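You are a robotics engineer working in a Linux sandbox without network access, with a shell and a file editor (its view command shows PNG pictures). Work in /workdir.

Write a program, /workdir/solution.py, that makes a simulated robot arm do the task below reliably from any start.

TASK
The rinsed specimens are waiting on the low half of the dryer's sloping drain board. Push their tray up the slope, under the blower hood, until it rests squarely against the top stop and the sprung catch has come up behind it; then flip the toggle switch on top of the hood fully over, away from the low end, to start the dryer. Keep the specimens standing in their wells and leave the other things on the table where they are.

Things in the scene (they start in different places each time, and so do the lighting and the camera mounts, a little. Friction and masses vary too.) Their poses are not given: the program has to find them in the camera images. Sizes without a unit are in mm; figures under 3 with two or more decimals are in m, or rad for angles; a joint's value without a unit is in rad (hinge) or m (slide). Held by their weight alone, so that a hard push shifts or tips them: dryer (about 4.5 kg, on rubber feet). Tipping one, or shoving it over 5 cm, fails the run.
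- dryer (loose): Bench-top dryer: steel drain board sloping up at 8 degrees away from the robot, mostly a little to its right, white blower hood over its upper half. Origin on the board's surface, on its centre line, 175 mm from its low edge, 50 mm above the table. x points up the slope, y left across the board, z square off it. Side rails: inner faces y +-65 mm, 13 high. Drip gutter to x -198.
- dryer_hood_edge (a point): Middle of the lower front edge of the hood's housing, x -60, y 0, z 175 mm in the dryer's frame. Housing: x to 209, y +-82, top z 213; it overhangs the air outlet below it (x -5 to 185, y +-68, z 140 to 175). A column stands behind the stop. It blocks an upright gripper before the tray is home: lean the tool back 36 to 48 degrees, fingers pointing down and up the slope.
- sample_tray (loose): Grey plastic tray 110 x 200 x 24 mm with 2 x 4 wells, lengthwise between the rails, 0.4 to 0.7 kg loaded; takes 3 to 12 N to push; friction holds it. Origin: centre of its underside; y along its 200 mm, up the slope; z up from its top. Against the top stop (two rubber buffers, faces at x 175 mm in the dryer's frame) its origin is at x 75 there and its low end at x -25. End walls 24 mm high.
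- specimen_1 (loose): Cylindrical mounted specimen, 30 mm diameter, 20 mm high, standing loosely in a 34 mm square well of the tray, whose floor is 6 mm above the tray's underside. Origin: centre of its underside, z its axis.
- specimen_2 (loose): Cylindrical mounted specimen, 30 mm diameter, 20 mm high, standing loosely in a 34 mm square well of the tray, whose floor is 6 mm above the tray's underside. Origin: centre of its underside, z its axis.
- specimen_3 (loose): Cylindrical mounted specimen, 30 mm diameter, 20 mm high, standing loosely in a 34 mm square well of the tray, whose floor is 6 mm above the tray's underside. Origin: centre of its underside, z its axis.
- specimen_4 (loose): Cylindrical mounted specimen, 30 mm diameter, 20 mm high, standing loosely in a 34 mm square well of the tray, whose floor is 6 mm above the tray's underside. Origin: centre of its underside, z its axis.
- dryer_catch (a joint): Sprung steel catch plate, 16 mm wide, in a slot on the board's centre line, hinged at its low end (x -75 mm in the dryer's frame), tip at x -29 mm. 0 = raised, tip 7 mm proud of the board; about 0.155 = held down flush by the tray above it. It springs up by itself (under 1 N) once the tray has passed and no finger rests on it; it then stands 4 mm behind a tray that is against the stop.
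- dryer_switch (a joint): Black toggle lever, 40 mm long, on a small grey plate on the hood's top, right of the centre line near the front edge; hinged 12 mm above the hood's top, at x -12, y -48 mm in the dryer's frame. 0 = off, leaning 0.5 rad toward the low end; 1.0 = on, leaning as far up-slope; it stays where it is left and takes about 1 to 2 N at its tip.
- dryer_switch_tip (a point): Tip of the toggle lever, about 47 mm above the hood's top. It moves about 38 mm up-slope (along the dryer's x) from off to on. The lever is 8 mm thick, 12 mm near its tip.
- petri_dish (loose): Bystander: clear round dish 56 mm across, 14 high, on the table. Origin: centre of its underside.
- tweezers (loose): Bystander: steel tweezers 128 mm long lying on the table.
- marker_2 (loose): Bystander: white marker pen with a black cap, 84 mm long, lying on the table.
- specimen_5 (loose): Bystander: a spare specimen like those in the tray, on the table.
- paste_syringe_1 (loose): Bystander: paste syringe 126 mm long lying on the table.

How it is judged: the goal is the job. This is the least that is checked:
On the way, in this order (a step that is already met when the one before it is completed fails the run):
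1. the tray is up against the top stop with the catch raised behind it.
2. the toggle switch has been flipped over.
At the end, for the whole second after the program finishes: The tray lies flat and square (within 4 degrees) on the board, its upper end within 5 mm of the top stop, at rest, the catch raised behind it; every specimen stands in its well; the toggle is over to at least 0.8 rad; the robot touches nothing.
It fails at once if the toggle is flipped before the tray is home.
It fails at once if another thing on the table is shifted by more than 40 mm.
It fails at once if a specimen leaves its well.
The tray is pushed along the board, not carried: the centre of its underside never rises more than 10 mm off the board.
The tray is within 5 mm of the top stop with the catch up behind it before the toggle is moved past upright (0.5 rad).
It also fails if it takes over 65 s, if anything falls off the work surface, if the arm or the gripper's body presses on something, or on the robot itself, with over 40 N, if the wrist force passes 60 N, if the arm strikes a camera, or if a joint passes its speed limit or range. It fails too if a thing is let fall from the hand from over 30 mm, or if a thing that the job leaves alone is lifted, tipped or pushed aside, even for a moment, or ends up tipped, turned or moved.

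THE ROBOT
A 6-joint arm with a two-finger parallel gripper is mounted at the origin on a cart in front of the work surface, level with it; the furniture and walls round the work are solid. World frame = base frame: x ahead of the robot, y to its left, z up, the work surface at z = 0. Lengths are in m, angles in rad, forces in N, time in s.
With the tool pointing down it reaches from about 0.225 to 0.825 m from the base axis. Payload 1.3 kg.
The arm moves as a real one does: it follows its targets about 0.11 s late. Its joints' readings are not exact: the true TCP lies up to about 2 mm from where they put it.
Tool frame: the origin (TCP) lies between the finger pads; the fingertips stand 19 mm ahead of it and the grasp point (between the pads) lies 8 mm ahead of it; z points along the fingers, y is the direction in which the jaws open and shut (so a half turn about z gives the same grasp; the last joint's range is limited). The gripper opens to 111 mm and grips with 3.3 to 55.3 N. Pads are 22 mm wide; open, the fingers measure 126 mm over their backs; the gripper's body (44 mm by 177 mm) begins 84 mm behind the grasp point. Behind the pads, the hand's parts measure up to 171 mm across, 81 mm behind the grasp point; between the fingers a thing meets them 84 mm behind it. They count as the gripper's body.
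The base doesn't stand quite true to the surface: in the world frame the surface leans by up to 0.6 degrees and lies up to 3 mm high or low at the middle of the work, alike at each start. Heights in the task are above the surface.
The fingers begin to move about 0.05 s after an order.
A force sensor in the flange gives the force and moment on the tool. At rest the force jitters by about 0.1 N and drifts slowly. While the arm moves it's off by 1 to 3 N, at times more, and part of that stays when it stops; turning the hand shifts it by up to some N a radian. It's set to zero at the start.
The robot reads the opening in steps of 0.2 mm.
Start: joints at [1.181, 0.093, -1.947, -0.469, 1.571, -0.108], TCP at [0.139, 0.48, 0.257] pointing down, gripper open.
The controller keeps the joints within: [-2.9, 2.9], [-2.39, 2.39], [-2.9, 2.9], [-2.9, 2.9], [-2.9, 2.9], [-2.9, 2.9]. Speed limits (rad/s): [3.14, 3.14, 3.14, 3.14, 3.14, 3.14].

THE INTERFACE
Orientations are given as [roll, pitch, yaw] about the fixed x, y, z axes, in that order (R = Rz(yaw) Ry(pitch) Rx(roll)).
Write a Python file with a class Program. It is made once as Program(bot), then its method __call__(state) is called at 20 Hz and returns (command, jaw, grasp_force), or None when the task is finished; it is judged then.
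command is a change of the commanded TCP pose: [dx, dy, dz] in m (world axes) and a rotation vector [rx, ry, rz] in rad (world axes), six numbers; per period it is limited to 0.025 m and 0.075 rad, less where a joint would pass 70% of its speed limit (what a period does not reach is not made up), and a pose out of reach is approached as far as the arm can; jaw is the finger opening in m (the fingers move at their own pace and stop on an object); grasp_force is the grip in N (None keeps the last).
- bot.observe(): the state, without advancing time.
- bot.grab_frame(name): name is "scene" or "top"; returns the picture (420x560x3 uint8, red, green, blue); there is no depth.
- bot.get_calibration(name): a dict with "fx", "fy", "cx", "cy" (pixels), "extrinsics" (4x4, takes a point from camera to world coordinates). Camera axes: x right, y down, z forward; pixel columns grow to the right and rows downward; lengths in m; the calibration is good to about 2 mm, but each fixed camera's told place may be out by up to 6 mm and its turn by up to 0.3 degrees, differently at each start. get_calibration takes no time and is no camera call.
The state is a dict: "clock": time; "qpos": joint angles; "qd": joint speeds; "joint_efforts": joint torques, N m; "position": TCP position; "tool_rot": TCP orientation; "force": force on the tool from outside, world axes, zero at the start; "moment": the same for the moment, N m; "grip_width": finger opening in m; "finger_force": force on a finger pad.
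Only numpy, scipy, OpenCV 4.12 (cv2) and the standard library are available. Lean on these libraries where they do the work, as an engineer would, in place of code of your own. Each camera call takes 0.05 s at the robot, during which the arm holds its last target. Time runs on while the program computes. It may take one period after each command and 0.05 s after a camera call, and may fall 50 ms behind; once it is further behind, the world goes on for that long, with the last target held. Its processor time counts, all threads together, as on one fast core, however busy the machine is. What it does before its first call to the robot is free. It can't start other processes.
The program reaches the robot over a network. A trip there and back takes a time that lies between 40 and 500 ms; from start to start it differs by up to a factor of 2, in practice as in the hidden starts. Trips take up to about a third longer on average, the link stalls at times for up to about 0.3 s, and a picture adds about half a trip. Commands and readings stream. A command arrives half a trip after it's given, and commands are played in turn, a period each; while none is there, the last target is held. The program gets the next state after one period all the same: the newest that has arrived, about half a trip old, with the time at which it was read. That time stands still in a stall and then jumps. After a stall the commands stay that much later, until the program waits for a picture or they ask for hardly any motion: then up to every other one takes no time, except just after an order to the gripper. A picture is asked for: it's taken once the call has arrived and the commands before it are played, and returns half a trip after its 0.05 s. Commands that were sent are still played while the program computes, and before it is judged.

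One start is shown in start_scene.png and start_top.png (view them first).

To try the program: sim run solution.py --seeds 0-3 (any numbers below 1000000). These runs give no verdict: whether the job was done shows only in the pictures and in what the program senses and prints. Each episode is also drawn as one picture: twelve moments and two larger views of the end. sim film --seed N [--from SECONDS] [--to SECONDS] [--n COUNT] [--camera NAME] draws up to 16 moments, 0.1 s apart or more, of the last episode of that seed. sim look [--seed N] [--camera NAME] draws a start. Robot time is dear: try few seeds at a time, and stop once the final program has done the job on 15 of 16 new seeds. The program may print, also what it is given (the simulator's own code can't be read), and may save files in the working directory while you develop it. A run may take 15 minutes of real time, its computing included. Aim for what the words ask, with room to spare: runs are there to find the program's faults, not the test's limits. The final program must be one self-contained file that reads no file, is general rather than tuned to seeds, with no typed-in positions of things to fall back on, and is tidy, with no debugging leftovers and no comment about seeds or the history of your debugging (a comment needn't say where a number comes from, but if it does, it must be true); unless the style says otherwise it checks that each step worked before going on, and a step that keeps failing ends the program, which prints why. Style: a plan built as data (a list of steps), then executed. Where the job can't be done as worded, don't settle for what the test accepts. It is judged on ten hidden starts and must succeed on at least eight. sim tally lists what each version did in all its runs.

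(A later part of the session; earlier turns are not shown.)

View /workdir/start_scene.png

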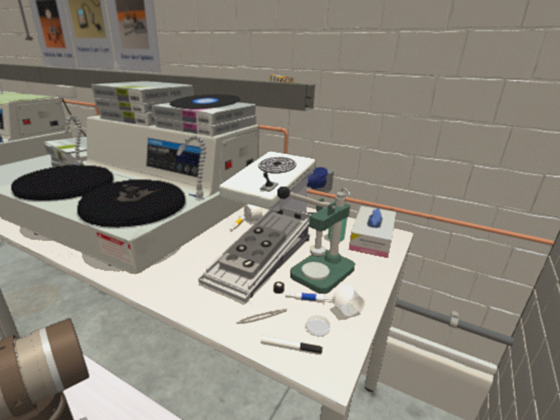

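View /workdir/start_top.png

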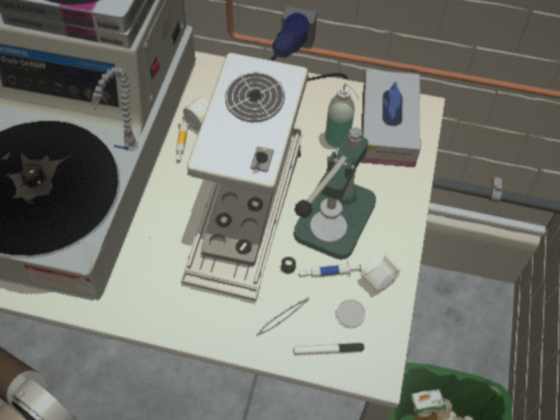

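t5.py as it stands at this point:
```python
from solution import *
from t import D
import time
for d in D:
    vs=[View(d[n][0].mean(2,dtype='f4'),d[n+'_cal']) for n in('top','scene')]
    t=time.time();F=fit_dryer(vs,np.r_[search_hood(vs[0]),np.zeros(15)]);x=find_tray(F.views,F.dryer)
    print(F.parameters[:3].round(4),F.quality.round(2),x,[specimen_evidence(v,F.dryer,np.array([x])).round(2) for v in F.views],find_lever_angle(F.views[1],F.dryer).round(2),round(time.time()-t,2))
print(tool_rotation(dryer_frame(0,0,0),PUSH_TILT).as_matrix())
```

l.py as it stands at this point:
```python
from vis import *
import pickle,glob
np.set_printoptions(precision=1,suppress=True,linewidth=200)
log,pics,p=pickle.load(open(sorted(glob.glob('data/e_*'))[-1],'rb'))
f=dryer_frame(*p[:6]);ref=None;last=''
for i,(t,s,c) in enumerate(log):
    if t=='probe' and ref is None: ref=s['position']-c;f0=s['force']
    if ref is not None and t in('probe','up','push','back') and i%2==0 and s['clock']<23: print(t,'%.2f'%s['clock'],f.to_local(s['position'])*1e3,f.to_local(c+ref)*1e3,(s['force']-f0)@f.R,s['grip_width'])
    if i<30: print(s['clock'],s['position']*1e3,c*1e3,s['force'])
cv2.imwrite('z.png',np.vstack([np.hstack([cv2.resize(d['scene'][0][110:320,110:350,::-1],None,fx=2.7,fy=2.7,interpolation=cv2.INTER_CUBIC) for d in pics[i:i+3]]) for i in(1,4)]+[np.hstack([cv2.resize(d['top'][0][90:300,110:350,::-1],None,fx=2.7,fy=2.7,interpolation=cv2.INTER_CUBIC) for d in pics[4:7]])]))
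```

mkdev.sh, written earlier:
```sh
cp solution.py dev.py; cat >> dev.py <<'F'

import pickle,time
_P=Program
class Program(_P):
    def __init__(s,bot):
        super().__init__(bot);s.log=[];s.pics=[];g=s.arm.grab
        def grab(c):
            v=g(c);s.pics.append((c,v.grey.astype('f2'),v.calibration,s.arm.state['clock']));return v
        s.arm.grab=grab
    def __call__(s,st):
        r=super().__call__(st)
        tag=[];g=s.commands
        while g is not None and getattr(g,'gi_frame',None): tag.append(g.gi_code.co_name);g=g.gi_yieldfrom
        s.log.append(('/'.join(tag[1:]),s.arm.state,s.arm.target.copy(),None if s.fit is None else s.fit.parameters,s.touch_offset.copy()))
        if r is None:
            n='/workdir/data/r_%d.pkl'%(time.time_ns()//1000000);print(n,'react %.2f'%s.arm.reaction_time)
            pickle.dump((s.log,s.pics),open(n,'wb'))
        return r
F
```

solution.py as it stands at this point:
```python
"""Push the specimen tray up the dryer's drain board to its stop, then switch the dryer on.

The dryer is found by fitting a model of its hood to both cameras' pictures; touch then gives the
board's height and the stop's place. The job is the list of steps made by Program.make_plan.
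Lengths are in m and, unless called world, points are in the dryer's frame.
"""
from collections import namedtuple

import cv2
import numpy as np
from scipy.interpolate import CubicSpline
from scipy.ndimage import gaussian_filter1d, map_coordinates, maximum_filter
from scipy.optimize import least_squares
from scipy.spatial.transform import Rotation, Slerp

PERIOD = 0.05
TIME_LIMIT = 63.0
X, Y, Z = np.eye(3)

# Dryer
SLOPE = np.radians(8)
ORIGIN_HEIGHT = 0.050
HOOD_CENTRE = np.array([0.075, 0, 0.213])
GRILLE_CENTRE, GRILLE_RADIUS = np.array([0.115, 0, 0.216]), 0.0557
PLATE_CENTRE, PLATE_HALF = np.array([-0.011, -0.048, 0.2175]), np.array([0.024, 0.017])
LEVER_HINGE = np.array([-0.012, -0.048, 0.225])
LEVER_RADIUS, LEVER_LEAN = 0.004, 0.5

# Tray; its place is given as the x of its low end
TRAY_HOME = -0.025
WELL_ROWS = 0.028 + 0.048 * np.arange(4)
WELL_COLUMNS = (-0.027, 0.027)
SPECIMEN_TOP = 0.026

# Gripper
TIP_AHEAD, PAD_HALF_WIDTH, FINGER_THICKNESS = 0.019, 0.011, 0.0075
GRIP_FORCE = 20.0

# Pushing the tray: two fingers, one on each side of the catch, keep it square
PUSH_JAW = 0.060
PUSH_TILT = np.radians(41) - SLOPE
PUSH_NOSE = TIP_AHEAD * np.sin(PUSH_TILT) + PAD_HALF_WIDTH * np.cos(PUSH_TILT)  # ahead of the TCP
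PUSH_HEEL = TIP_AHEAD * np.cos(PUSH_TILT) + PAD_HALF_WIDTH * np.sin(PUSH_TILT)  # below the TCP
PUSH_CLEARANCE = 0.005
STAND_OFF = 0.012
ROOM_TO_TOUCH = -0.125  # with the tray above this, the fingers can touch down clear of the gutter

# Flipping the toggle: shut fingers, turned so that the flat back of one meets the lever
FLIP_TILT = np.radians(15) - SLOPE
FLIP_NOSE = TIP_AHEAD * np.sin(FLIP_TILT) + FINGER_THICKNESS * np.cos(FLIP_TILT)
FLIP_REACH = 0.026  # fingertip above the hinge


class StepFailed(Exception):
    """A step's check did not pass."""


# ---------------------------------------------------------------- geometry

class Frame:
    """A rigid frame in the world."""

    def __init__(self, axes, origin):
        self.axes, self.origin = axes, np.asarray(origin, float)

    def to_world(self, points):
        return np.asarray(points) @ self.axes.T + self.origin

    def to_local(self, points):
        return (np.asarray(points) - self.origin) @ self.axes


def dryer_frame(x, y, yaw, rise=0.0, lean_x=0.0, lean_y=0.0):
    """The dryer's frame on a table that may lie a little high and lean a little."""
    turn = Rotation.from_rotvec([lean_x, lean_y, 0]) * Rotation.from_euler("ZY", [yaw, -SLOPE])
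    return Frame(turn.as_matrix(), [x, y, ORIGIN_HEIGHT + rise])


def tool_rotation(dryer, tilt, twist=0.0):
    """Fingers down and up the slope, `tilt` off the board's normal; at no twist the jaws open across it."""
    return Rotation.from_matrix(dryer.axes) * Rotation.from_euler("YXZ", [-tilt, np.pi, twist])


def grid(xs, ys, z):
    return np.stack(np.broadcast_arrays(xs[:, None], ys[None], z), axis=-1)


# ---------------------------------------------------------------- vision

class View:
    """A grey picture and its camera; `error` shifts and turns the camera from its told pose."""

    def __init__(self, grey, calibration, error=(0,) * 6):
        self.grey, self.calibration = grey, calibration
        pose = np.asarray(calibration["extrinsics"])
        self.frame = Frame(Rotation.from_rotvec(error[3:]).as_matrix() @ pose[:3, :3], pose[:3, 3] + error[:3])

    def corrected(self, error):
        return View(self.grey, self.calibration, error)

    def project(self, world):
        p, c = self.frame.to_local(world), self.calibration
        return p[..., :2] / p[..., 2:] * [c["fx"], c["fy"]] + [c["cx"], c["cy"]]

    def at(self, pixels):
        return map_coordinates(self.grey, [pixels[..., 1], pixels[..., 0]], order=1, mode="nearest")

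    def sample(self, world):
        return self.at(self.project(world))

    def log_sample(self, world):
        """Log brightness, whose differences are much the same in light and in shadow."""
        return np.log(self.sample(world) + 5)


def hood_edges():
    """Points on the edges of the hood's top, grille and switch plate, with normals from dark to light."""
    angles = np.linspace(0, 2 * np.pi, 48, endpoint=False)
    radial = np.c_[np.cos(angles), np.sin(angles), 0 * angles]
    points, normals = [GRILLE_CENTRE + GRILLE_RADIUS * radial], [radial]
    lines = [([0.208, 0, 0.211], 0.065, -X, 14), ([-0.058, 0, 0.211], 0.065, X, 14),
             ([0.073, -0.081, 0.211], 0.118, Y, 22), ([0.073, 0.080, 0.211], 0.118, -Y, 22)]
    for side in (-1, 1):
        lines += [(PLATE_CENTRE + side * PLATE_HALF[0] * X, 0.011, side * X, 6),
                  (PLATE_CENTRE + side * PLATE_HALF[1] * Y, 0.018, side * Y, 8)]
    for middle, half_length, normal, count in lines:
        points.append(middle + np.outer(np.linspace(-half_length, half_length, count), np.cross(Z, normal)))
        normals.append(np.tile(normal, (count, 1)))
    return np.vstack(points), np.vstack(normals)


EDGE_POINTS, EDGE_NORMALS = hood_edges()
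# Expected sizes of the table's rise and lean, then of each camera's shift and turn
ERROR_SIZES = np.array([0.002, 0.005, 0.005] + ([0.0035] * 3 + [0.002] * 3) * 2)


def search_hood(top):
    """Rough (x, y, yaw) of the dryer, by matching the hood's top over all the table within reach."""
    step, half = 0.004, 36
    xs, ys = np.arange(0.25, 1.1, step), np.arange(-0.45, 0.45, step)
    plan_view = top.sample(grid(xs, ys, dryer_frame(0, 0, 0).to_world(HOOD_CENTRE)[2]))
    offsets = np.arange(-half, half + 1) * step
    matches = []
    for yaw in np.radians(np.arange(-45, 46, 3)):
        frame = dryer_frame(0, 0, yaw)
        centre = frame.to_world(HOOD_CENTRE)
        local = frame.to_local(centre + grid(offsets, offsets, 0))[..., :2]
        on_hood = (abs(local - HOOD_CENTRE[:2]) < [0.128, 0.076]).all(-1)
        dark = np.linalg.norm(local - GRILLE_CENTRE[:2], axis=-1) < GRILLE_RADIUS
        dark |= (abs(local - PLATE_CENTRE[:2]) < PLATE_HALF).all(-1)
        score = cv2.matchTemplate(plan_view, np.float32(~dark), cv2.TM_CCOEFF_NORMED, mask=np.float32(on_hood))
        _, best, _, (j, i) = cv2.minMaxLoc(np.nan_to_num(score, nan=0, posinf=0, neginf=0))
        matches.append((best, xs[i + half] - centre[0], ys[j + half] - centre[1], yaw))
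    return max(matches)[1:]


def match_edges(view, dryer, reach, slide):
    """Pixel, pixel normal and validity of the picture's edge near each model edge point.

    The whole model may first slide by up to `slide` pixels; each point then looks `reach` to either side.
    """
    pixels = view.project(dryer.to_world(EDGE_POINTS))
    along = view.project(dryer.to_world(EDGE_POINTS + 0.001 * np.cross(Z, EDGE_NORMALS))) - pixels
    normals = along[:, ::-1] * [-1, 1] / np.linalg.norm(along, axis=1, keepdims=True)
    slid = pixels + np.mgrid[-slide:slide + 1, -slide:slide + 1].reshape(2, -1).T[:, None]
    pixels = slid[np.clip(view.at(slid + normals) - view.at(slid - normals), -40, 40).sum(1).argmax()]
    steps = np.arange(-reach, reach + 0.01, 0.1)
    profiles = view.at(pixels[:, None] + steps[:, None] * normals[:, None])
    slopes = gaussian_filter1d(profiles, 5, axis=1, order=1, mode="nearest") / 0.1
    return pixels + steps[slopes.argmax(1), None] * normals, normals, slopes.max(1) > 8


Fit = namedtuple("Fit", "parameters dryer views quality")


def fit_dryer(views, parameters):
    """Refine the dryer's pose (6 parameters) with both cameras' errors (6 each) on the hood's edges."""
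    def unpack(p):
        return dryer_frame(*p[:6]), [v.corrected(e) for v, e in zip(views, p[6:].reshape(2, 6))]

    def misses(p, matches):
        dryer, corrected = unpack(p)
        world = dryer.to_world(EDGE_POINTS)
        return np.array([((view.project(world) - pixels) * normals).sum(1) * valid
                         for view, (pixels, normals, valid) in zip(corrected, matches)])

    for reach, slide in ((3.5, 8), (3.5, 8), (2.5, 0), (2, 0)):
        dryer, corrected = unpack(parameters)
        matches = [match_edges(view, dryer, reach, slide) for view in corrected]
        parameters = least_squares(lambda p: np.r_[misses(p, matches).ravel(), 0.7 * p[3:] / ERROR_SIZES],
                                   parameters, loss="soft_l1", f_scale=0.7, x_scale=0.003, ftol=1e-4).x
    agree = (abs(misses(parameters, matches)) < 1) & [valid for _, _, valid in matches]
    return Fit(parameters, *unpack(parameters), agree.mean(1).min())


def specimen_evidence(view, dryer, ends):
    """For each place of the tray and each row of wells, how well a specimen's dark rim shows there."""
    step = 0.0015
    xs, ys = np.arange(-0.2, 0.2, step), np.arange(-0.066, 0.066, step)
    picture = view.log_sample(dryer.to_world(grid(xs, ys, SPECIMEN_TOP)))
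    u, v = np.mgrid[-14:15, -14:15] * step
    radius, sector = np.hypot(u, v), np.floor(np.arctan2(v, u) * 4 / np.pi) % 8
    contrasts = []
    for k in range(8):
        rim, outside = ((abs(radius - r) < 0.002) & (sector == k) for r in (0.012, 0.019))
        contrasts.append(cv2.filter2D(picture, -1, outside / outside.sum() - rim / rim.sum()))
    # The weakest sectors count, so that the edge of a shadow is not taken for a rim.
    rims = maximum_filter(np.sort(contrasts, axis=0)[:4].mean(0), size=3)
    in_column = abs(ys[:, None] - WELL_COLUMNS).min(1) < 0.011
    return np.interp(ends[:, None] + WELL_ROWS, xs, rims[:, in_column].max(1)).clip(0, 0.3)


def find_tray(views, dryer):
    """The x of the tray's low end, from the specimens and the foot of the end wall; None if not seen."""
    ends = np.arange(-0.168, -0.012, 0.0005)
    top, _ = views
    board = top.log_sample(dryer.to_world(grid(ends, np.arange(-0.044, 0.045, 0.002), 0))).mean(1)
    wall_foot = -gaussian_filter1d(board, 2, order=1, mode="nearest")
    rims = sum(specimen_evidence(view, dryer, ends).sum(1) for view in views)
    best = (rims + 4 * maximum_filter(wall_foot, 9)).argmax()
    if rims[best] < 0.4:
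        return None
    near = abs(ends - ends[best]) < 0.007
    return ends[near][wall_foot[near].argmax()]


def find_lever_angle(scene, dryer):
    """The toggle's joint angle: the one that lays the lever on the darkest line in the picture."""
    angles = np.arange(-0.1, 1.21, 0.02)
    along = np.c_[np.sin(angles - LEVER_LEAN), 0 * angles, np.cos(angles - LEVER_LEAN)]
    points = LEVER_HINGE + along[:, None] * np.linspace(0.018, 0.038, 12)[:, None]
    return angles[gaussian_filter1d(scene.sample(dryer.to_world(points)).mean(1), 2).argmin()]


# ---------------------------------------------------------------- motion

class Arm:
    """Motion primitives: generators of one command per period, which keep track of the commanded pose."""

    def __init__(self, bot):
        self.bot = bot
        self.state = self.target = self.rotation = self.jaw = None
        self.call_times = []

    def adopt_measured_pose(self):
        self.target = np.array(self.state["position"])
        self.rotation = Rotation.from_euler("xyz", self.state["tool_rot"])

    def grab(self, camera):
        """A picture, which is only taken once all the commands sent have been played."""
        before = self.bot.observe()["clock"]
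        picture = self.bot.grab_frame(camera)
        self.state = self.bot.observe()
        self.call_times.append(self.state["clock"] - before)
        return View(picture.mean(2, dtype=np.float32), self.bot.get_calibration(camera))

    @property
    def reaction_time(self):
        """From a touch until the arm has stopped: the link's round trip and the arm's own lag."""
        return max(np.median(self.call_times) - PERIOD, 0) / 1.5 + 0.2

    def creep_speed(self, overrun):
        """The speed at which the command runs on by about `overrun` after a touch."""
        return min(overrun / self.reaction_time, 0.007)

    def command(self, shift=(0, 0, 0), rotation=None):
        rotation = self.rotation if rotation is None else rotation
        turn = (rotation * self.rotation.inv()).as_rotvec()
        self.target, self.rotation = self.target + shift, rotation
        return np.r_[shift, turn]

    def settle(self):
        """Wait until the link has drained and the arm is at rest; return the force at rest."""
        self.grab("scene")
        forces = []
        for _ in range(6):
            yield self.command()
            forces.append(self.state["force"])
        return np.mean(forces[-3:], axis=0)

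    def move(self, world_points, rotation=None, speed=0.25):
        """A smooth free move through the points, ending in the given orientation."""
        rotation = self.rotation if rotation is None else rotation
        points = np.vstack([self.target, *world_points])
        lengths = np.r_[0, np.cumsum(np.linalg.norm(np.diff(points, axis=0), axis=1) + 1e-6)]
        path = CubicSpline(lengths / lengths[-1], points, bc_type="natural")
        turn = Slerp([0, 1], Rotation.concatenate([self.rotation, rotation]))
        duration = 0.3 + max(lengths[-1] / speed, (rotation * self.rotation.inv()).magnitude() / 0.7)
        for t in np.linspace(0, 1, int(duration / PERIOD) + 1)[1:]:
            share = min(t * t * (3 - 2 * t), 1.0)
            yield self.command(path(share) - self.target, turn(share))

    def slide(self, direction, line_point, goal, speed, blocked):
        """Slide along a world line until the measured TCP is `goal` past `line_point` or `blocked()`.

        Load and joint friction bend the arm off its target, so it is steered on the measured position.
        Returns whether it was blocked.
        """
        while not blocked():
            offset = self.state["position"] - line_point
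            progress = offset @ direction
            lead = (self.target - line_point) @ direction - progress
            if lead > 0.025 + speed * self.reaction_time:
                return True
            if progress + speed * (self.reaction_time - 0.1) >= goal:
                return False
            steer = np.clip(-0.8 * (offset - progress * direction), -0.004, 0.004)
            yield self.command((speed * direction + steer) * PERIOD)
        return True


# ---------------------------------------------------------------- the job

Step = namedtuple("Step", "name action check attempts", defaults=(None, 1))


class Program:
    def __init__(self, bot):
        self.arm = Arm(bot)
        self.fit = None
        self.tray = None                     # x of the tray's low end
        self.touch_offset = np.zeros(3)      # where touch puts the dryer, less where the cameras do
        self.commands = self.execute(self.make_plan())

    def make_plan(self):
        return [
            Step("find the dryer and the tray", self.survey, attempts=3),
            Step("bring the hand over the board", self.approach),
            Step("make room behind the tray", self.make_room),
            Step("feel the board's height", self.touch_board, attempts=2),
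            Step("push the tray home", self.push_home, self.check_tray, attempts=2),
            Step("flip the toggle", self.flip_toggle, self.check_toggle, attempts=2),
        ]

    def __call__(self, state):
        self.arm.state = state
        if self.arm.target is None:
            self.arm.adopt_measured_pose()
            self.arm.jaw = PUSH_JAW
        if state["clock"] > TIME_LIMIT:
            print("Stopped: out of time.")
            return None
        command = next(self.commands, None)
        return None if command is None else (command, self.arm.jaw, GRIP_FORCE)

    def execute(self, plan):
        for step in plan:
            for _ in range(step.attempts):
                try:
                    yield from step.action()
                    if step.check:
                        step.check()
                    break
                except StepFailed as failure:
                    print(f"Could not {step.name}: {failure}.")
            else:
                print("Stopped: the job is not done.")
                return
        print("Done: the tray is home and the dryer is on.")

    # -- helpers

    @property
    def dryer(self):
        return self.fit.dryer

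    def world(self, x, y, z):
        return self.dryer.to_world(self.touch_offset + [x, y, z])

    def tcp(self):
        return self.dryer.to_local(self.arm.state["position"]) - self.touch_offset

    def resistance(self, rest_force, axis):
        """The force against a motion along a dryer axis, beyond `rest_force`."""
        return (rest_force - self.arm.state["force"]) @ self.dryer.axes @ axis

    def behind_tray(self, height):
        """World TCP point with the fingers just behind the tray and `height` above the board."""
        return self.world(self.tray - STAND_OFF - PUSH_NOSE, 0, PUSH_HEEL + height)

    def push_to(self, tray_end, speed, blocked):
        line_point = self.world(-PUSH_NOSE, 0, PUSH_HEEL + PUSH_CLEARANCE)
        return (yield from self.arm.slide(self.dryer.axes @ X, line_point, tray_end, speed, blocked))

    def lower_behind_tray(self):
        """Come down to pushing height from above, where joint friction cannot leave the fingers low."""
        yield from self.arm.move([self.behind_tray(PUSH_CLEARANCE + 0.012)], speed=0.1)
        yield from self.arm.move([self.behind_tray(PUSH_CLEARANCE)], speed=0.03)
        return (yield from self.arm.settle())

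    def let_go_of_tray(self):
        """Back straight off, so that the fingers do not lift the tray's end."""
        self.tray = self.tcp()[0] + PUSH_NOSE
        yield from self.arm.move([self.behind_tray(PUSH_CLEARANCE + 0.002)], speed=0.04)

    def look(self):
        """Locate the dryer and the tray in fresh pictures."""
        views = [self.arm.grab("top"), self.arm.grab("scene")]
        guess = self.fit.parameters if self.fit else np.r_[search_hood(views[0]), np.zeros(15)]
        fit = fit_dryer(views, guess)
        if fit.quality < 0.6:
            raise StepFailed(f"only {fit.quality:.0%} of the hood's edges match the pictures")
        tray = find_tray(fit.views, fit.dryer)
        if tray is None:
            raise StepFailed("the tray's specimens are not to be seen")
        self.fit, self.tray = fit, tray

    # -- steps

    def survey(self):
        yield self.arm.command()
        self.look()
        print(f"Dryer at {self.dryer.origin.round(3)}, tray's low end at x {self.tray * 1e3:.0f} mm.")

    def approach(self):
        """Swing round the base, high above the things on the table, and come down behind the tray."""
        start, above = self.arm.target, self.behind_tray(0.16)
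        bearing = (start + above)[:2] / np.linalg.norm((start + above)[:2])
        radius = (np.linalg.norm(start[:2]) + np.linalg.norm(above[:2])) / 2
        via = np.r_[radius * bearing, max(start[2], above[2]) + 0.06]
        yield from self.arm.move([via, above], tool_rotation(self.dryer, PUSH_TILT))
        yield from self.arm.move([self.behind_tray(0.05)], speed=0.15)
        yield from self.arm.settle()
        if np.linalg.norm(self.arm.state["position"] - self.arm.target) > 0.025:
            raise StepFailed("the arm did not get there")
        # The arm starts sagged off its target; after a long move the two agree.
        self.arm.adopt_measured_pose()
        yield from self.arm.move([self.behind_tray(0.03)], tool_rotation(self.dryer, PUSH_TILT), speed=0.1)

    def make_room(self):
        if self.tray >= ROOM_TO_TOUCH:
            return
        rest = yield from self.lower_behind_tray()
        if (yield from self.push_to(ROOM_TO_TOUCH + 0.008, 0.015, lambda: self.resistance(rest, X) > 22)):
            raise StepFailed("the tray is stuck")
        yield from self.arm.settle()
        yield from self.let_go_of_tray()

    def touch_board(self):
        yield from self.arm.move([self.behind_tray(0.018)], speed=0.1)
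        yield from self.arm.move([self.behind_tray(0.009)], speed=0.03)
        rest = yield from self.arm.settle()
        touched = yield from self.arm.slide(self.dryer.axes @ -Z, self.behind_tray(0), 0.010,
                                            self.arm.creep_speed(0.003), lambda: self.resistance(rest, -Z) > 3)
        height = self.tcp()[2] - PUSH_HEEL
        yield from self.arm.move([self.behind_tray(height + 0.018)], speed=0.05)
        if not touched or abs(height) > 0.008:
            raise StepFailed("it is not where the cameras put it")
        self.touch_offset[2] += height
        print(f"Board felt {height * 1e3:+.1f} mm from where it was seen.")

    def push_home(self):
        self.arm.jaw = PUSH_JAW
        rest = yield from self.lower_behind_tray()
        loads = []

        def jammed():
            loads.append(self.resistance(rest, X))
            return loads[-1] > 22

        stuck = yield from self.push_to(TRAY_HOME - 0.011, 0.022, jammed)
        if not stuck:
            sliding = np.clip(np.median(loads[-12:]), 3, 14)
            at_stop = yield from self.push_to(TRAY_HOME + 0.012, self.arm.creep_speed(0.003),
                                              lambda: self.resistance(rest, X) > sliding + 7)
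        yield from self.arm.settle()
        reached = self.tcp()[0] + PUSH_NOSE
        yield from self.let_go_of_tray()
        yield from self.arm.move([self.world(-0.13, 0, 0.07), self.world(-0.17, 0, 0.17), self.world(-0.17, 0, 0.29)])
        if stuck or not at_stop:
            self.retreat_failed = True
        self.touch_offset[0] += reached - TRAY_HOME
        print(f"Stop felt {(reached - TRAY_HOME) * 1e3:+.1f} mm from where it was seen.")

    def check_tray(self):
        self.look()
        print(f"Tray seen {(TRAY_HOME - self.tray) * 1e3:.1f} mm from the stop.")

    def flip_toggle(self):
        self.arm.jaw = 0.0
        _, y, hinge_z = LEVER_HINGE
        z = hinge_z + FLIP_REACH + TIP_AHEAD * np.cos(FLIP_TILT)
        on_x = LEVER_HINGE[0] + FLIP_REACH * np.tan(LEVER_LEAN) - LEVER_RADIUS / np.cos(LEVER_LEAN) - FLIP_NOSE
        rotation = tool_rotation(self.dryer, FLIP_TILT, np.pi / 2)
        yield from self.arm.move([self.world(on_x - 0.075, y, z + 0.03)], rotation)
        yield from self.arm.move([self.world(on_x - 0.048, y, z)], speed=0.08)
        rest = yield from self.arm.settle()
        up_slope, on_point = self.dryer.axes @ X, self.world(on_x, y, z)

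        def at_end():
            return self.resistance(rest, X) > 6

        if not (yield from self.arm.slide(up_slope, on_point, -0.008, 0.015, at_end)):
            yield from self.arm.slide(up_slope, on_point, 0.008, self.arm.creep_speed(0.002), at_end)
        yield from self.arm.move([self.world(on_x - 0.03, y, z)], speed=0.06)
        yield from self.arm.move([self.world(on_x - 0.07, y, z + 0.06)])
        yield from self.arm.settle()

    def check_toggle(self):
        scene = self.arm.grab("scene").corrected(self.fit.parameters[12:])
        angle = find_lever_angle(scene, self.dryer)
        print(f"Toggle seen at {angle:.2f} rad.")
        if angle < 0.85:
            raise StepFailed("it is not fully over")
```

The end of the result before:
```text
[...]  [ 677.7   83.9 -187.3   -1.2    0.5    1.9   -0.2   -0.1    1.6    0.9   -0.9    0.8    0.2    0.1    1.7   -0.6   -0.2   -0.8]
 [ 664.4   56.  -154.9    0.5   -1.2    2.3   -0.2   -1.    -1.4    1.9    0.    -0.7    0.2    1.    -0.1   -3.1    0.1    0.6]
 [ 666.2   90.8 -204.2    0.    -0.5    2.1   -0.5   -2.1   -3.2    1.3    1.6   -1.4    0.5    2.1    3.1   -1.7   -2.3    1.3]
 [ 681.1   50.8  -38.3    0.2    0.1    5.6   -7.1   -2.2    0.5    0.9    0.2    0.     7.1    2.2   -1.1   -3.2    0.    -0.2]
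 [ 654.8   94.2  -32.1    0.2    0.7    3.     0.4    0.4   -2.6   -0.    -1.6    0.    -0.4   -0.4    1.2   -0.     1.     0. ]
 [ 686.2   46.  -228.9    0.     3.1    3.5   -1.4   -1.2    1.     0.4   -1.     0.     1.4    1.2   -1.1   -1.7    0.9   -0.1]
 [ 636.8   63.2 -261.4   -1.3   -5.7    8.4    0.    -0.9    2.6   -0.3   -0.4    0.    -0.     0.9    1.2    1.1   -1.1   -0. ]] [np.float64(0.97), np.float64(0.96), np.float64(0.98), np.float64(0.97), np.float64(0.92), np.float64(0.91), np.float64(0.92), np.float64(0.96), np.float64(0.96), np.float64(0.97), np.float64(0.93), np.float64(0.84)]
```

```bash
cd /workdir; python3 - <<'E'
s=open('solution.py').read()
def R(a,b):
    global s
    assert a in s,a
    s=s.replace(a,b)
R("np.array([0.115, 0, 0.216]), 0.0557","np.array([0.1145, 0, 0.2157]), 0.0558")
R("np.array([-0.011, -0.048, 0.2175])","np.array([-0.012, -0.048, 0.217])")
R('''def hood_edges():
    """Points on the edges of the hood's top, grille and switch plate, with normals from dark to light."""''','''def model_edges():
    """Points on the edges of the hood, grille, switch plate, gutter and grooves, with dark-to-light normals."""''')
R("= hood_edges()","= model_edges()")
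R('''[([0.208, 0, 0.211], 0.065, -X, 14), ([-0.058, 0, 0.211], 0.065, X, 14),
             ([0.073, -0.081, 0.211], 0.118, Y, 22), ([0.073, 0.080, 0.211], 0.118, -Y, 22)]''','''[([0.2068, 0, 0.2117], 0.065, -X, 14), ([-0.058, 0, 0.2095], 0.065, X, 14),
             ([0.073, -0.0807, 0.2095], 0.118, Y, 22), ([0.073, 0.0793, 0.2117], 0.118, -Y, 22),
             ([-0.198, 0, -0.0014], 0.055, X, 20)]''')
R('''side * Y, 8)]
''','''side * Y, 8)]
        lines += [([-0.160, y + side * 0.0026, 0], 0.003, side * Y, 3) for y in GROOVES]
''')
R("LEVER_HINGE =","GROOVES = (-0.046, -0.0235, 0.0235, 0.046)\nLEVER_HINGE =")
R("fitting a model of its hood to","fitting a model of its edges to")
R("(6 each) on the hood's edges","(6 each) on the model's edges")
R("of the hood's edges match","of the dryer's edges match")
R("STAND_OFF = 0.012","STAND_OFF = 0.015")
a=s.index("    def push_home");b=s.index("    def flip_toggle")
s=s[:a]+'''    def push_home(self):
        """Push briskly until near the stop, then creep until the force rises above that of sliding."""
        if self.tcp()[2] > 0.1:
            yield from self.arm.move([self.world(*point) for point in WAY_OUT[1::-1]])
        rest = yield from self.lower_behind_tray()
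        loads = []

        def jammed():
            loads.append(self.resistance(rest, X))
            return loads[-1] > JAM_FORCE

        if not (yield from self.push_to(TRAY_HOME - 0.012, 0.022, jammed)):
            sliding = max(np.median(loads[-12:]), 3) if len(loads) > 40 else MOST_SLIDING_FORCE
            yield from self.push_to(TRAY_HOME + 0.015, self.arm.creep_speed(0.003),
                                    lambda: self.resistance(rest, X) > sliding + 7)
        yield from self.arm.settle()
        self.stop_felt = self.tcp()[0] + PUSH_NOSE
        yield from self.let_go_of_tray()
        yield from self.arm.move([self.world(*point) for point in WAY_OUT])

    def check_tray(self):
        self.look()
        gap, miss = TRAY_HOME - self.tray, self.stop_felt - TRAY_HOME
        print(f"Stop felt {miss * 1e3:+.1f} mm from where it was seen; tray seen {gap * 1e3:.1f} mm short of it.")
        if gap > 0.004:
            raise StepFailed("it has not passed the catch")
        self.touch_offset[0] = miss

'''+s[b:]
R("X) > 22))","X) > JAM_FORCE))")
R("ROOM_TO_TOUCH = ","MOST_SLIDING_FORCE, JAM_FORCE = 12.0, 22.0\nWAY_OUT = [(-0.13, 0, 0.07), (-0.17, 0, 0.17), (-0.17, 0, 0.29)]  # from under the hood to above its level\nROOM_TO_TOUCH = ")
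R("        self.touch_offset = np","        self.stop_felt = None                # the same, as felt at the end of the push\n        self.touch_offset = np")
open('solution.py','w').write(s)
E
python3 t5.py; sh mkdev.sh; sim run dev.py --seeds 0-1
cat > l.py <<'E'
from solution import *
import pickle,sys
np.set_printoptions(precision=1,suppress=True,linewidth=200)
log,pics=pickle.load(open(sys.argv[1],'rb'));n=int(sys.argv[2]);last=''
for i,(t,s,c,p,o) in enumerate(log):
    if p is None: continue
    f=dryer_frame(*p[:6])
    if t!=last or (i%n==0 and 'slide' in t): print('%.2f'%s['clock'],t,(f.to_local(s['position'])-o)*1e3,(f.to_local(c)-o)*1e3,s['force']@f.axes)
    last=t
E
```

```text
[ 0.6702  0.0456 -0.2705] 0.97 -0.10949999999999996 [array([[0.3 , 0.3 , 0.14, 0.16]]), array([[0.21, 0.22, 0.2 , 0.22]])] 0.12 0.36
[0.6685 0.0849 0.0062] 0.95 -0.1535 [array([[0.3 , 0.26, 0.3 , 0.18]]), array([[0.11, 0.16, 0.3 , 0.16]])] 0.04 0.35
[ 0.65    0.0534 -0.2453] 0.98 -0.11949999999999997 [array([[0.3 , 0.3 , 0.3 , 0.05]]), array([[0.3, 0.3, 0.3, 0.3]])] 0.08 0.34
[ 0.6409  0.0469 -0.0953] 0.98 -0.1455 [array([[0.3, 0.3, 0.3, 0. ]]), array([[0.3, 0.3, 0.3, 0.3]])] 0.12 0.34
[ 0.6815  0.0648 -0.2497] 0.92 -0.11949999999999997 [array([[0.3 , 0.3 , 0.3 , 0.08]]), array([[0.3 , 0.23, 0.21, 0.2 ]])] 0.08 0.31
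[ 0.6782  0.0839 -0.1881] 0.91 -0.1465 [array([[0.3 , 0.3 , 0.3 , 0.07]]), array([[0.3, 0.3, 0.3, 0.3]])] 0.06 0.32
[ 0.6649  0.0562 -0.1555] 0.92 -0.10049999999999995 [array([[0.3 , 0.3 , 0.06, 0.08]]), array([[0.3 , 0.24, 0.27, 0.22]])] 0.08 0.34
[ 0.6664  0.091  -0.2053] 0.96 -0.13499999999999998 [array([[0.3 , 0.3 , 0.3 , 0.03]]), array([[0.3 , 0.18, 0.18, 0.13]])] 0.1 0.34
[ 0.6817  0.0508 -0.0389] 0.96 -0.11299999999999996 [array([[0.3, 0.3, 0.3, 0. ]]), array([[0.3 , 0.3 , 0.3 , 0.25]])] 0.04 0.36
[ 0.6551  0.0942 -0.0327] 0.97 -0.10549999999999995 [array([[0.3 , 0.3 , 0.23, 0.  ]]), array([[0.21, 0.16, 0.18, 0.14]])] 0.08 0.36
[ 0.6867  0.046  -0.23  ] 0.92 -0.12499999999999997 [array([[0.3 , 0.3 , 0.3 , 0.12]]), array([[0.3 , 0.15, 0.19, 0.13]])] 0.1 0.34
[ 0.6373  0.0632 -0.2617] 0.84 -0.1425 [array([[0.3 , 0.3 , 0.3 , 0.06]]), array([[0.3, 0.3, 0.3, 0.3]])] 0.04 0.35
[[ 7.54709580e-01 -8.03440590e-17  6.56059029e-01]
 [ 0.00000000e+00 -1.00000000e+00 -1.22464680e-16]
 [ 6.56059029e-01  9.24252672e-17 -7.54709580e-01]]
seed 0: ran (31.06 s, 0.39 s of it while the program computed)
  peaks (forces smoothed over 0.04 s; joint_speed as a share of its limit): {'wrist_N': 15.4, 'joint_speed': 0.39}
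  printed:
    Dryer at [0.67  0.045 0.05 ], tray's low end at x -109 mm.
    Board felt +1.5 mm from where it was seen.
    Stop felt -3.0 mm from where it was seen; tray seen -0.5 mm short of it.
    Toggle seen at 1.02 rad.
    Done: the tray is home and the dryer is on.
    /workdir/data/r_1799222177980.pkl react 0.29
seed 1: ran (37.78 s, 0.39 s of it while the program computed)
  peaks (forces smoothed over 0.04 s; joint_speed as a share of its limit): {'wrist_N': 16.46, 'joint_speed': 0.43}
  printed:
    Dryer at [0.668 0.085 0.049], tray's low end at x -154 mm.
    Board felt +2.9 mm from where it was seen.
    Stop felt -1.0 mm from where it was seen; tray seen -1.0 mm short of it.
    Toggle seen at 0.94 rad.
    Done: the tray is home and the dryer is on.
    /workdir/data/r_1799222187131.pkl react 0.32
seed 0 drawn, picture: /workdir/pics/film_15_0.png
seed 1 drawn, picture: /workdir/pics/film_15_1.png
2 run
```

View /workdir/pics/film_15_1.png

```bash
cd /workdir; python3 l.py data/r_1799222187131.pkl 4
cat > c.py <<'E'
from solution import *
import pickle,sys
rows=[]
for fn in sys.argv[1:]:
    log,pics=pickle.load(open(fn,'rb'));p=log[-1][3];f=dryer_frame(*p[:6])
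    k=max(i for i,x in enumerate(pics) if x[0]=='top')
    vs=[View(pics[k+j][1].astype('f4'),pics[k+j][2],p[6+6*j:12+6*j]) for j in(0,1)]+[View(pics[-1][1].astype('f4'),pics[-1][2],p[12:])]
    g=f.to_world(grid(np.arange(.02,-.11,-.0005),np.arange(.07,-.07,-.0005),0))
    ims=[v.sample(g) for v in vs[:2]];ims=[cv2.normalize(i,None,0,255,cv2.NORM_MINMAX) for i in ims]
    g=grid(np.arange(.30,.196,-.0004)[:260],np.arange(-.06,.052,.0004)[:280],-.048)[...,[1,2,0]]
    im=vs[2].sample(f.to_world(g));P=lambda x,z:(int((x+.06)/.0004),int((.30-z)/.0004))
    cv2.line(im,P(-.012,.225),P(-.012+.04*.479,.225+.04*.878),255)
    rows.append(np.hstack([i[:260,:280] for i in ims]+[im]))
if len(rows)%2: rows.append(rows[0]*0)
cv2.imwrite('z.png',np.vstack([np.hstack(rows[i:i+2]) for i in range(0,len(rows),2)]).astype('u1'))
E
python3 c.py data/r_*
```

View /workdir/z.png

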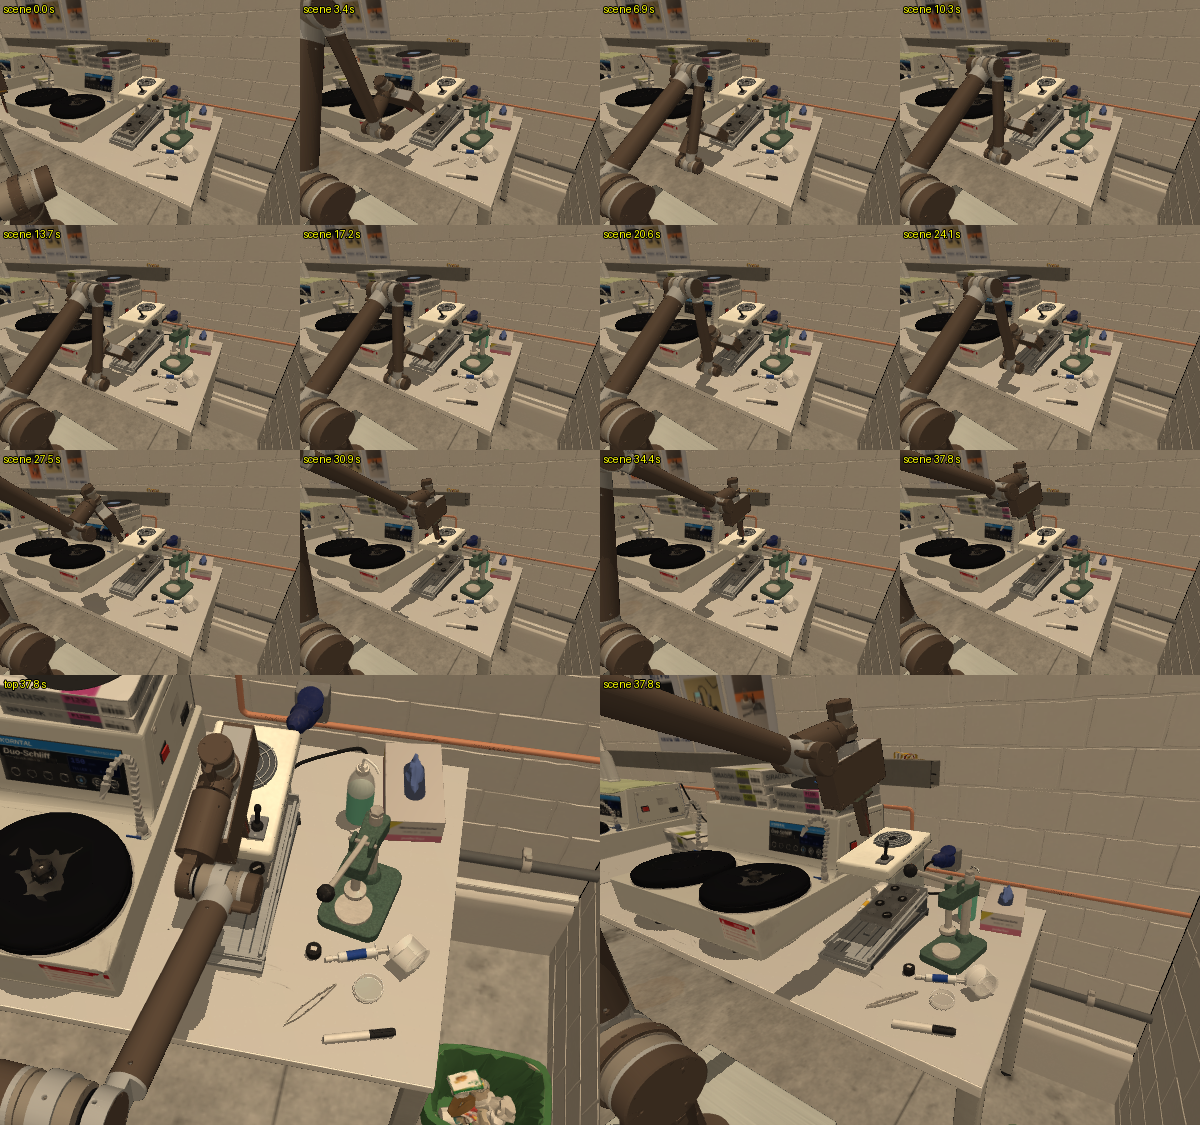

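```text
0.44 approach/move [-497.6  399.   269. ] [-497.1  398.4  268.8] [-0.1  0.3  0.1]
4.49 approach/settle [-184.8   -0.9   80.1] [-188.6   -0.    71.9] [-7.7  0.3 -1.8]
4.79 approach/move [-184.5    0.1   79.5] [-184.6    0.1   78.9] [-7.8  0.2 -1.5]
5.34 make_room/lower_behind_tray/move [-187.5    2.6   61.4] [-188.6   -0.    51.4] [-7.9 -0.2 -1.6]
6.68 make_room/lower_behind_tray/settle [-188.7    1.    26.7] [-188.6    0.    26.9] [-7.5  0.2 -1.7]
6.97 make_room/push_to/slide [-188.7    1.    26.7] [-187.8   -0.    26.9] [-7.5  0.3 -1.4]
7.17 make_room/push_to/slide [-188.6    1.    26.7] [-184.8   -0.2   27. ] [-7.7  0.4 -1.6]
7.38 make_room/push_to/slide [-186.8    0.9   24.8] [-181.8   -0.4   27.1] [-7.9 -0.1 -1.1]
7.58 make_room/push_to/slide [-184.     0.6   24.5] [-178.8   -0.5   27.6] [-7.9  0.1 -1.6]
7.78 make_room/push_to/slide [-180.3    0.5   26.4] [-175.8   -0.6   27.8] [-7.5  0.1 -1.3]
7.97 make_room/push_to/slide [-177.1    0.5   27.3] [-172.8   -0.6   27.7] [-7.4  0.  -1.6]
8.18 make_room/push_to/slide [-174.     0.4   27.5] [-169.8   -0.7   27.7] [-7.7  0.3 -1.4]
8.38 make_room/push_to/slide [-171.     0.3   27.4] [-166.8   -0.8   27.6] [-8.   0.1 -1.2]
8.57 make_room/push_to/slide [-170.3    0.1   26.7] [-163.8   -0.8   27.5] [-8.2  0.  -1.8]
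8.78 make_room/push_to/slide [-166.5   -1.7   26.5] [-160.8   -0.6   27.6] [-10.   0.  -2.]
8.97 make_room/push_to/slide [-162.7   -0.8   26.6] [-157.8   -0.4   27.7] [-10.2  -0.2  -2.9]
9.18 make_room/push_to/slide [-159.4    0.1   26.8] [-154.8   -0.4   27.7] [-9.4 -0.3 -3.3]
9.38 make_room/push_to/slide [-156.3    0.7   27.1] [-151.8   -0.5   27.7] [-9.9 -0.6 -3.5]
9.57 make_room/push_to/slide [-153.2    1.3   27.3] [-148.8   -0.7   27.7] [-9.4  0.3 -3.3]
9.78 make_room/push_to/slide [-150.1    1.6   27.3] [-145.8   -0.9   27.6] [-9.9 -0.1 -3.1]
9.97 make_room/push_to/slide [-147.1    1.4   27.4] [-142.8   -1.2   27.5] [-9.9  0.2 -3.6]
10.18 make_room/push_to/slide [-144.2    1.5   27.4] [-139.8   -1.4   27.4] [-9.5  0.2 -2.9]
10.38 make_room/push_to/slide [-141.2    1.5   27.4] [-136.8   -1.6   27.4] [-9.5  0.1 -2.9]
10.71 make_room/settle [-136.5    0.9   27.4] [-136.1   -1.7   27.4] [-9.2  0.3 -2.5]
11.01 make_room/let_go_of_tray/move [-136.    -0.    27.5] [-136.3   -1.6   27.4] [-9.2  0.9 -2.3]
11.66 touch_board/move [-144.3   -2.9   31.9] [-151.     0.    29.4] [-7.6 -0.3 -1.6]
12.89 touch_board/settle [-151.1    1.1   31.5] [-151.     0.    30.9] [-7.4  0.1 -1.7]
13.19 touch_board/slide [-151.1    1.1   30.7] [-151.    -0.    30.6] [-7.6  0.1 -1.6]
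13.24 touch_board/slide [-151.2    1.1   30.7] [-151.    -0.1   30.2] [-7.5 -0.  -1.4]
13.44 touch_board/slide [-151.1    1.1   30.4] [-150.9   -0.3   28.8] [-7.7  0.  -1.5]
13.64 touch_board/slide [-151.1    1.2   29.1] [-150.9   -0.5   27.4] [-7.5  0.2 -1.7]
13.84 touch_board/slide [-151.2    1.3   27.7] [-150.9   -0.7   26. ] [-7.5  0.3 -2. ]
14.04 touch_board/slide [-151.2    1.4   26.3] [-150.8   -0.9   24.6] [-7.5  0.2 -1.4]
14.24 touch_board/slide [-151.     1.2   25.2] [-150.8   -1.1   23.2] [-8.   0.8 -0.3]
14.39 touch_board/move [-151.     1.2   24.8] [-150.8   -1.2   22.8] [-9.2  0.5  1.7]
15.09 push_home/lower_behind_tray/move [-151.1    1.    32.6] [-151.    -0.    39.9] [-7.5 -0.4 -1.3]
16.32 push_home/lower_behind_tray/settle [-151.1    0.6   26.8] [-151.     0.    26.9] [-7.5  0.3 -1.4]
16.62 push_home/push_to/slide [-151.     0.6   26.7] [-149.9   -0.    26.9] [-7.7  0.2 -1.5]
16.68 push_home/push_to/slide [-151.     0.6   26.7] [-148.8   -0.    26.9] [-7.8  0.2 -1.6]
16.88 push_home/push_to/slide [-150.1    0.7   27. ] [-144.4   -0.1   27. ] [-7.9  0.3 -1.7]
17.07 push_home/push_to/slide [-147.2    0.9   24.1] [-140.    -0.3   27.2] [-7.8 -0.  -2. ]
17.27 push_home/push_to/slide [-142.8    1.3   24.5] [-135.6   -0.5   27.7] [-8.  -0.  -1.6]
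17.48 push_home/push_to/slide [-137.8    1.9   26.6] [-131.2   -0.7   27.9] [-7.5  0.2 -1.7]
17.68 push_home/push_to/slide [-134.1    2.5   26.9] [-126.8   -1.1   27.9] [-10.6   0.6  -1.3]
17.88 push_home/push_to/slide [-129.2    1.    27. ] [-122.4   -1.3   27.9] [-9.6  0.6 -1.9]
18.07 push_home/push_to/slide [-124.5   -0.3   27.1] [-118.    -1.4   27.9] [-9.6  0.9 -2.3]
18.27 push_home/push_to/slide [-119.9   -0.8   27.1] [-113.6   -1.2   27.8] [-9.3  0.2 -3. ]
18.48 push_home/push_to/slide [-115.5   -0.7   27.2] [-109.2   -1.1   27.8] [-9.8  0.  -3.1]
18.68 push_home/push_to/slide [-111.    -0.3   27.2] [-104.8   -1.    27.8] [-9.3 -0.2 -3.8]
18.88 push_home/push_to/slide [-106.6   -0.1   27.4] [-100.4   -1.    27.7] [-9.7 -0.  -3.5]
19.07 push_home/push_to/slide [-102.1   -0.1   27.4] [-96.   -1.   27.6] [-9.7 -0.4 -3.8]
19.27 push_home/push_to/slide [-97.7  -0.   27.4] [-91.6  -1.   27.5] [-9.1 -0.1 -3.8]
19.48 push_home/push_to/slide [-93.3   0.1  27.4] [-87.2  -1.   27.5] [-9.6 -0.1 -3.6]
19.68 push_home/push_to/slide [-88.9   0.1  27.3] [-82.8  -1.   27.4] [-10.3  -0.1  -2.9]
19.88 push_home/push_to/slide [-84.5   0.1  27.3] [-78.4  -1.   27.4] [-9.5 -0.  -3.3]
20.07 push_home/push_to/slide [-80.1   0.   27.2] [-74.   -1.   27.3] [-10.3  -0.   -2.9]
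20.27 push_home/push_to/slide [-75.6   0.   27.2] [-69.6  -1.   27.3] [-9.8  0.5 -2.7]
20.48 push_home/push_to/slide [-71.2  -0.   27.2] [-65.2  -1.   27.2] [-9.7  0.  -2.8]
20.68 push_home/push_to/slide [-66.8  -0.   27.1] [-60.8  -1.   27.2] [-9.9 -0.2 -1.9]
20.88 push_home/push_to/slide [-62.4  -0.   27.1] [-56.4  -1.   27.2] [-10.5  -0.4  -2.4]
21.07 push_home/push_to/slide [-58.  -0.  27.] [-55.   -1.   27.1] [-10.2  -0.2  -1.7]
21.27 push_home/push_to/slide [-55.6  -0.   27. ] [-53.6  -1.   27.1] [-9.9  0.4 -1.9]
21.48 push_home/push_to/slide [-54.2  -0.   27. ] [-52.2  -1.   27.1] [-10.    0.4  -1.4]
21.68 push_home/push_to/slide [-52.8   0.   27. ] [-50.8  -1.   27.1] [-10.1   0.2  -1.4]
21.88 push_home/push_to/slide [-51.3  -0.   27. ] [-49.4  -1.   27.1] [-10.    0.1  -1.2]
22.07 push_home/push_to/slide [-49.9  -0.   27. ] [-48.   -1.   27.1] [-9.9  0.2 -1.3]
22.27 push_home/push_to/slide [-48.6  -0.   26.9] [-46.6  -1.   27.1] [-9.8 -0.1 -0.9]
22.48 push_home/push_to/slide [-47.2   0.   26.9] [-45.2  -1.   27.1] [-10.1   0.3  -0.9]
22.68 push_home/push_to/slide [-46.1   0.   26.8] [-43.8  -1.   27.1] [-12.5   0.2   0.8]
22.88 push_home/push_to/slide [-45.8   0.1  26.8] [-42.4  -1.   27.1] [-17.1   0.2   3.4]
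23.16 push_home/settle [-45.6   0.3  26.7] [-42.4  -1.   27.1] [-22.1   0.1   6.3]
23.46 push_home/let_go_of_tray/move [-45.6   0.3  26.7] [-42.6  -1.   27.1] [-22.4   0.4   6.2]
24.21 push_home/move [-55.   -1.6  28.9] [-61.5  -0.   29.3] [-7.5  0.1 -1.4]
26.17 flip_toggle/move [-170.4    0.3  289.9] [-169.1    0.1  290. ] [-7.9  0.2 -2. ]
29.87 flip_toggle/settle [-60.5 -48.7 269.6] [-60.1 -48.  269.9] [-7.3  6.9  0.3]
30.17 flip_toggle/slide [-60.1 -47.3 269.8] [-59.4 -48.  269.9] [-7.6  6.8  0.1]
30.27 flip_toggle/slide [-60.2 -47.1 269.8] [-57.9 -48.1 269.9] [-7.4  6.9  0. ]
30.47 flip_toggle/slide [-58.8 -47.  269.8] [-54.9 -48.3 269.9] [-7.2  7.  -0.2]
30.67 flip_toggle/slide [-55.4 -47.1 270.2] [-51.9 -48.4 269.8] [-7.6  7.2 -0. ]
30.87 flip_toggle/slide [-52.8 -47.2 269.8] [-48.9 -48.5 269.8] [-7.7  6.6  0.1]
31.07 flip_toggle/slide [-49.9 -47.3 269.7] [-45.9 -48.7 269.9] [-7.5  6.9  0. ]
31.27 flip_toggle/slide [-47.  -47.5 269.6] [-42.9 -48.7 269.9] [-7.4  6.9  0.1]
31.47 flip_toggle/slide [-44.5 -47.6 269.5] [-39.9 -48.8 269.9] [-11.3   6.8   2.2]
31.67 flip_toggle/slide [-40.5 -47.6 271.7] [-36.9 -48.9 269.8] [-10.8   6.8   2.7]
31.87 flip_toggle/slide [-37.9 -47.6 270.1] [-33.9 -48.9 269.7] [-11.2   7.    3.6]
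32.07 flip_toggle/slide [-35.  -47.7 269.4] [-30.9 -49.  269.7] [-10.2   7.    2.4]
32.27 flip_toggle/slide [-32.  -47.9 269.3] [-27.9 -49.  269.8] [-10.3   6.9   2.5]
32.47 flip_toggle/slide [-29.  -47.9 269.4] [-24.9 -49.  269.9] [-10.1   7.1   2.5]
32.67 flip_toggle/slide [-26.  -48.  269.5] [-21.9 -49.  269.9] [-9.7  7.   2. ]
32.87 flip_toggle/slide [-23.1 -48.  269.5] [-19.3 -49.  270. ] [-9.4  7.2  2. ]
33.07 flip_toggle/slide [-20.2 -48.1 269.4] [-18.1 -49.  270. ] [-9.6  7.2  1.8]
33.27 flip_toggle/slide [-18.8 -48.  269.3] [-16.8 -49.  270.1] [-9.2  6.9  1.2]
33.47 flip_toggle/slide [-17.7 -48.1 269.2] [-15.6 -49.  270.2] [-9.4  7.1  0.7]
33.67 flip_toggle/slide [-16.6 -48.  269.1] [-14.3 -49.  270.3] [-9.7  7.  -0.1]
33.87 flip_toggle/slide [-15.5 -48.  268.9] [-13.1 -49.  270.5] [-9.9  7.1 -0.9]
34.07 flip_toggle/slide [-14.5 -48.  268.7] [-11.9 -49.  270.6] [-9.9  6.6 -1.7]
34.27 flip_toggle/slide [-13.7 -48.  268.6] [-10.6 -49.  270.8] [-12.9   6.9  -1.4]
34.32 flip_toggle/move [-13.6 -48.  268.6] [-11.  -49.  270.8] [-14.    6.6  -1. ]
35.90 flip_toggle/settle [-81.3 -44.5 330.8] [-82.1 -48.  329.9] [-7.6  7.   0.6]
36.42  [-82.2 -47.  330. ] [-82.1 -48.  329.9] [-7.3  6.9  0.1]
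```

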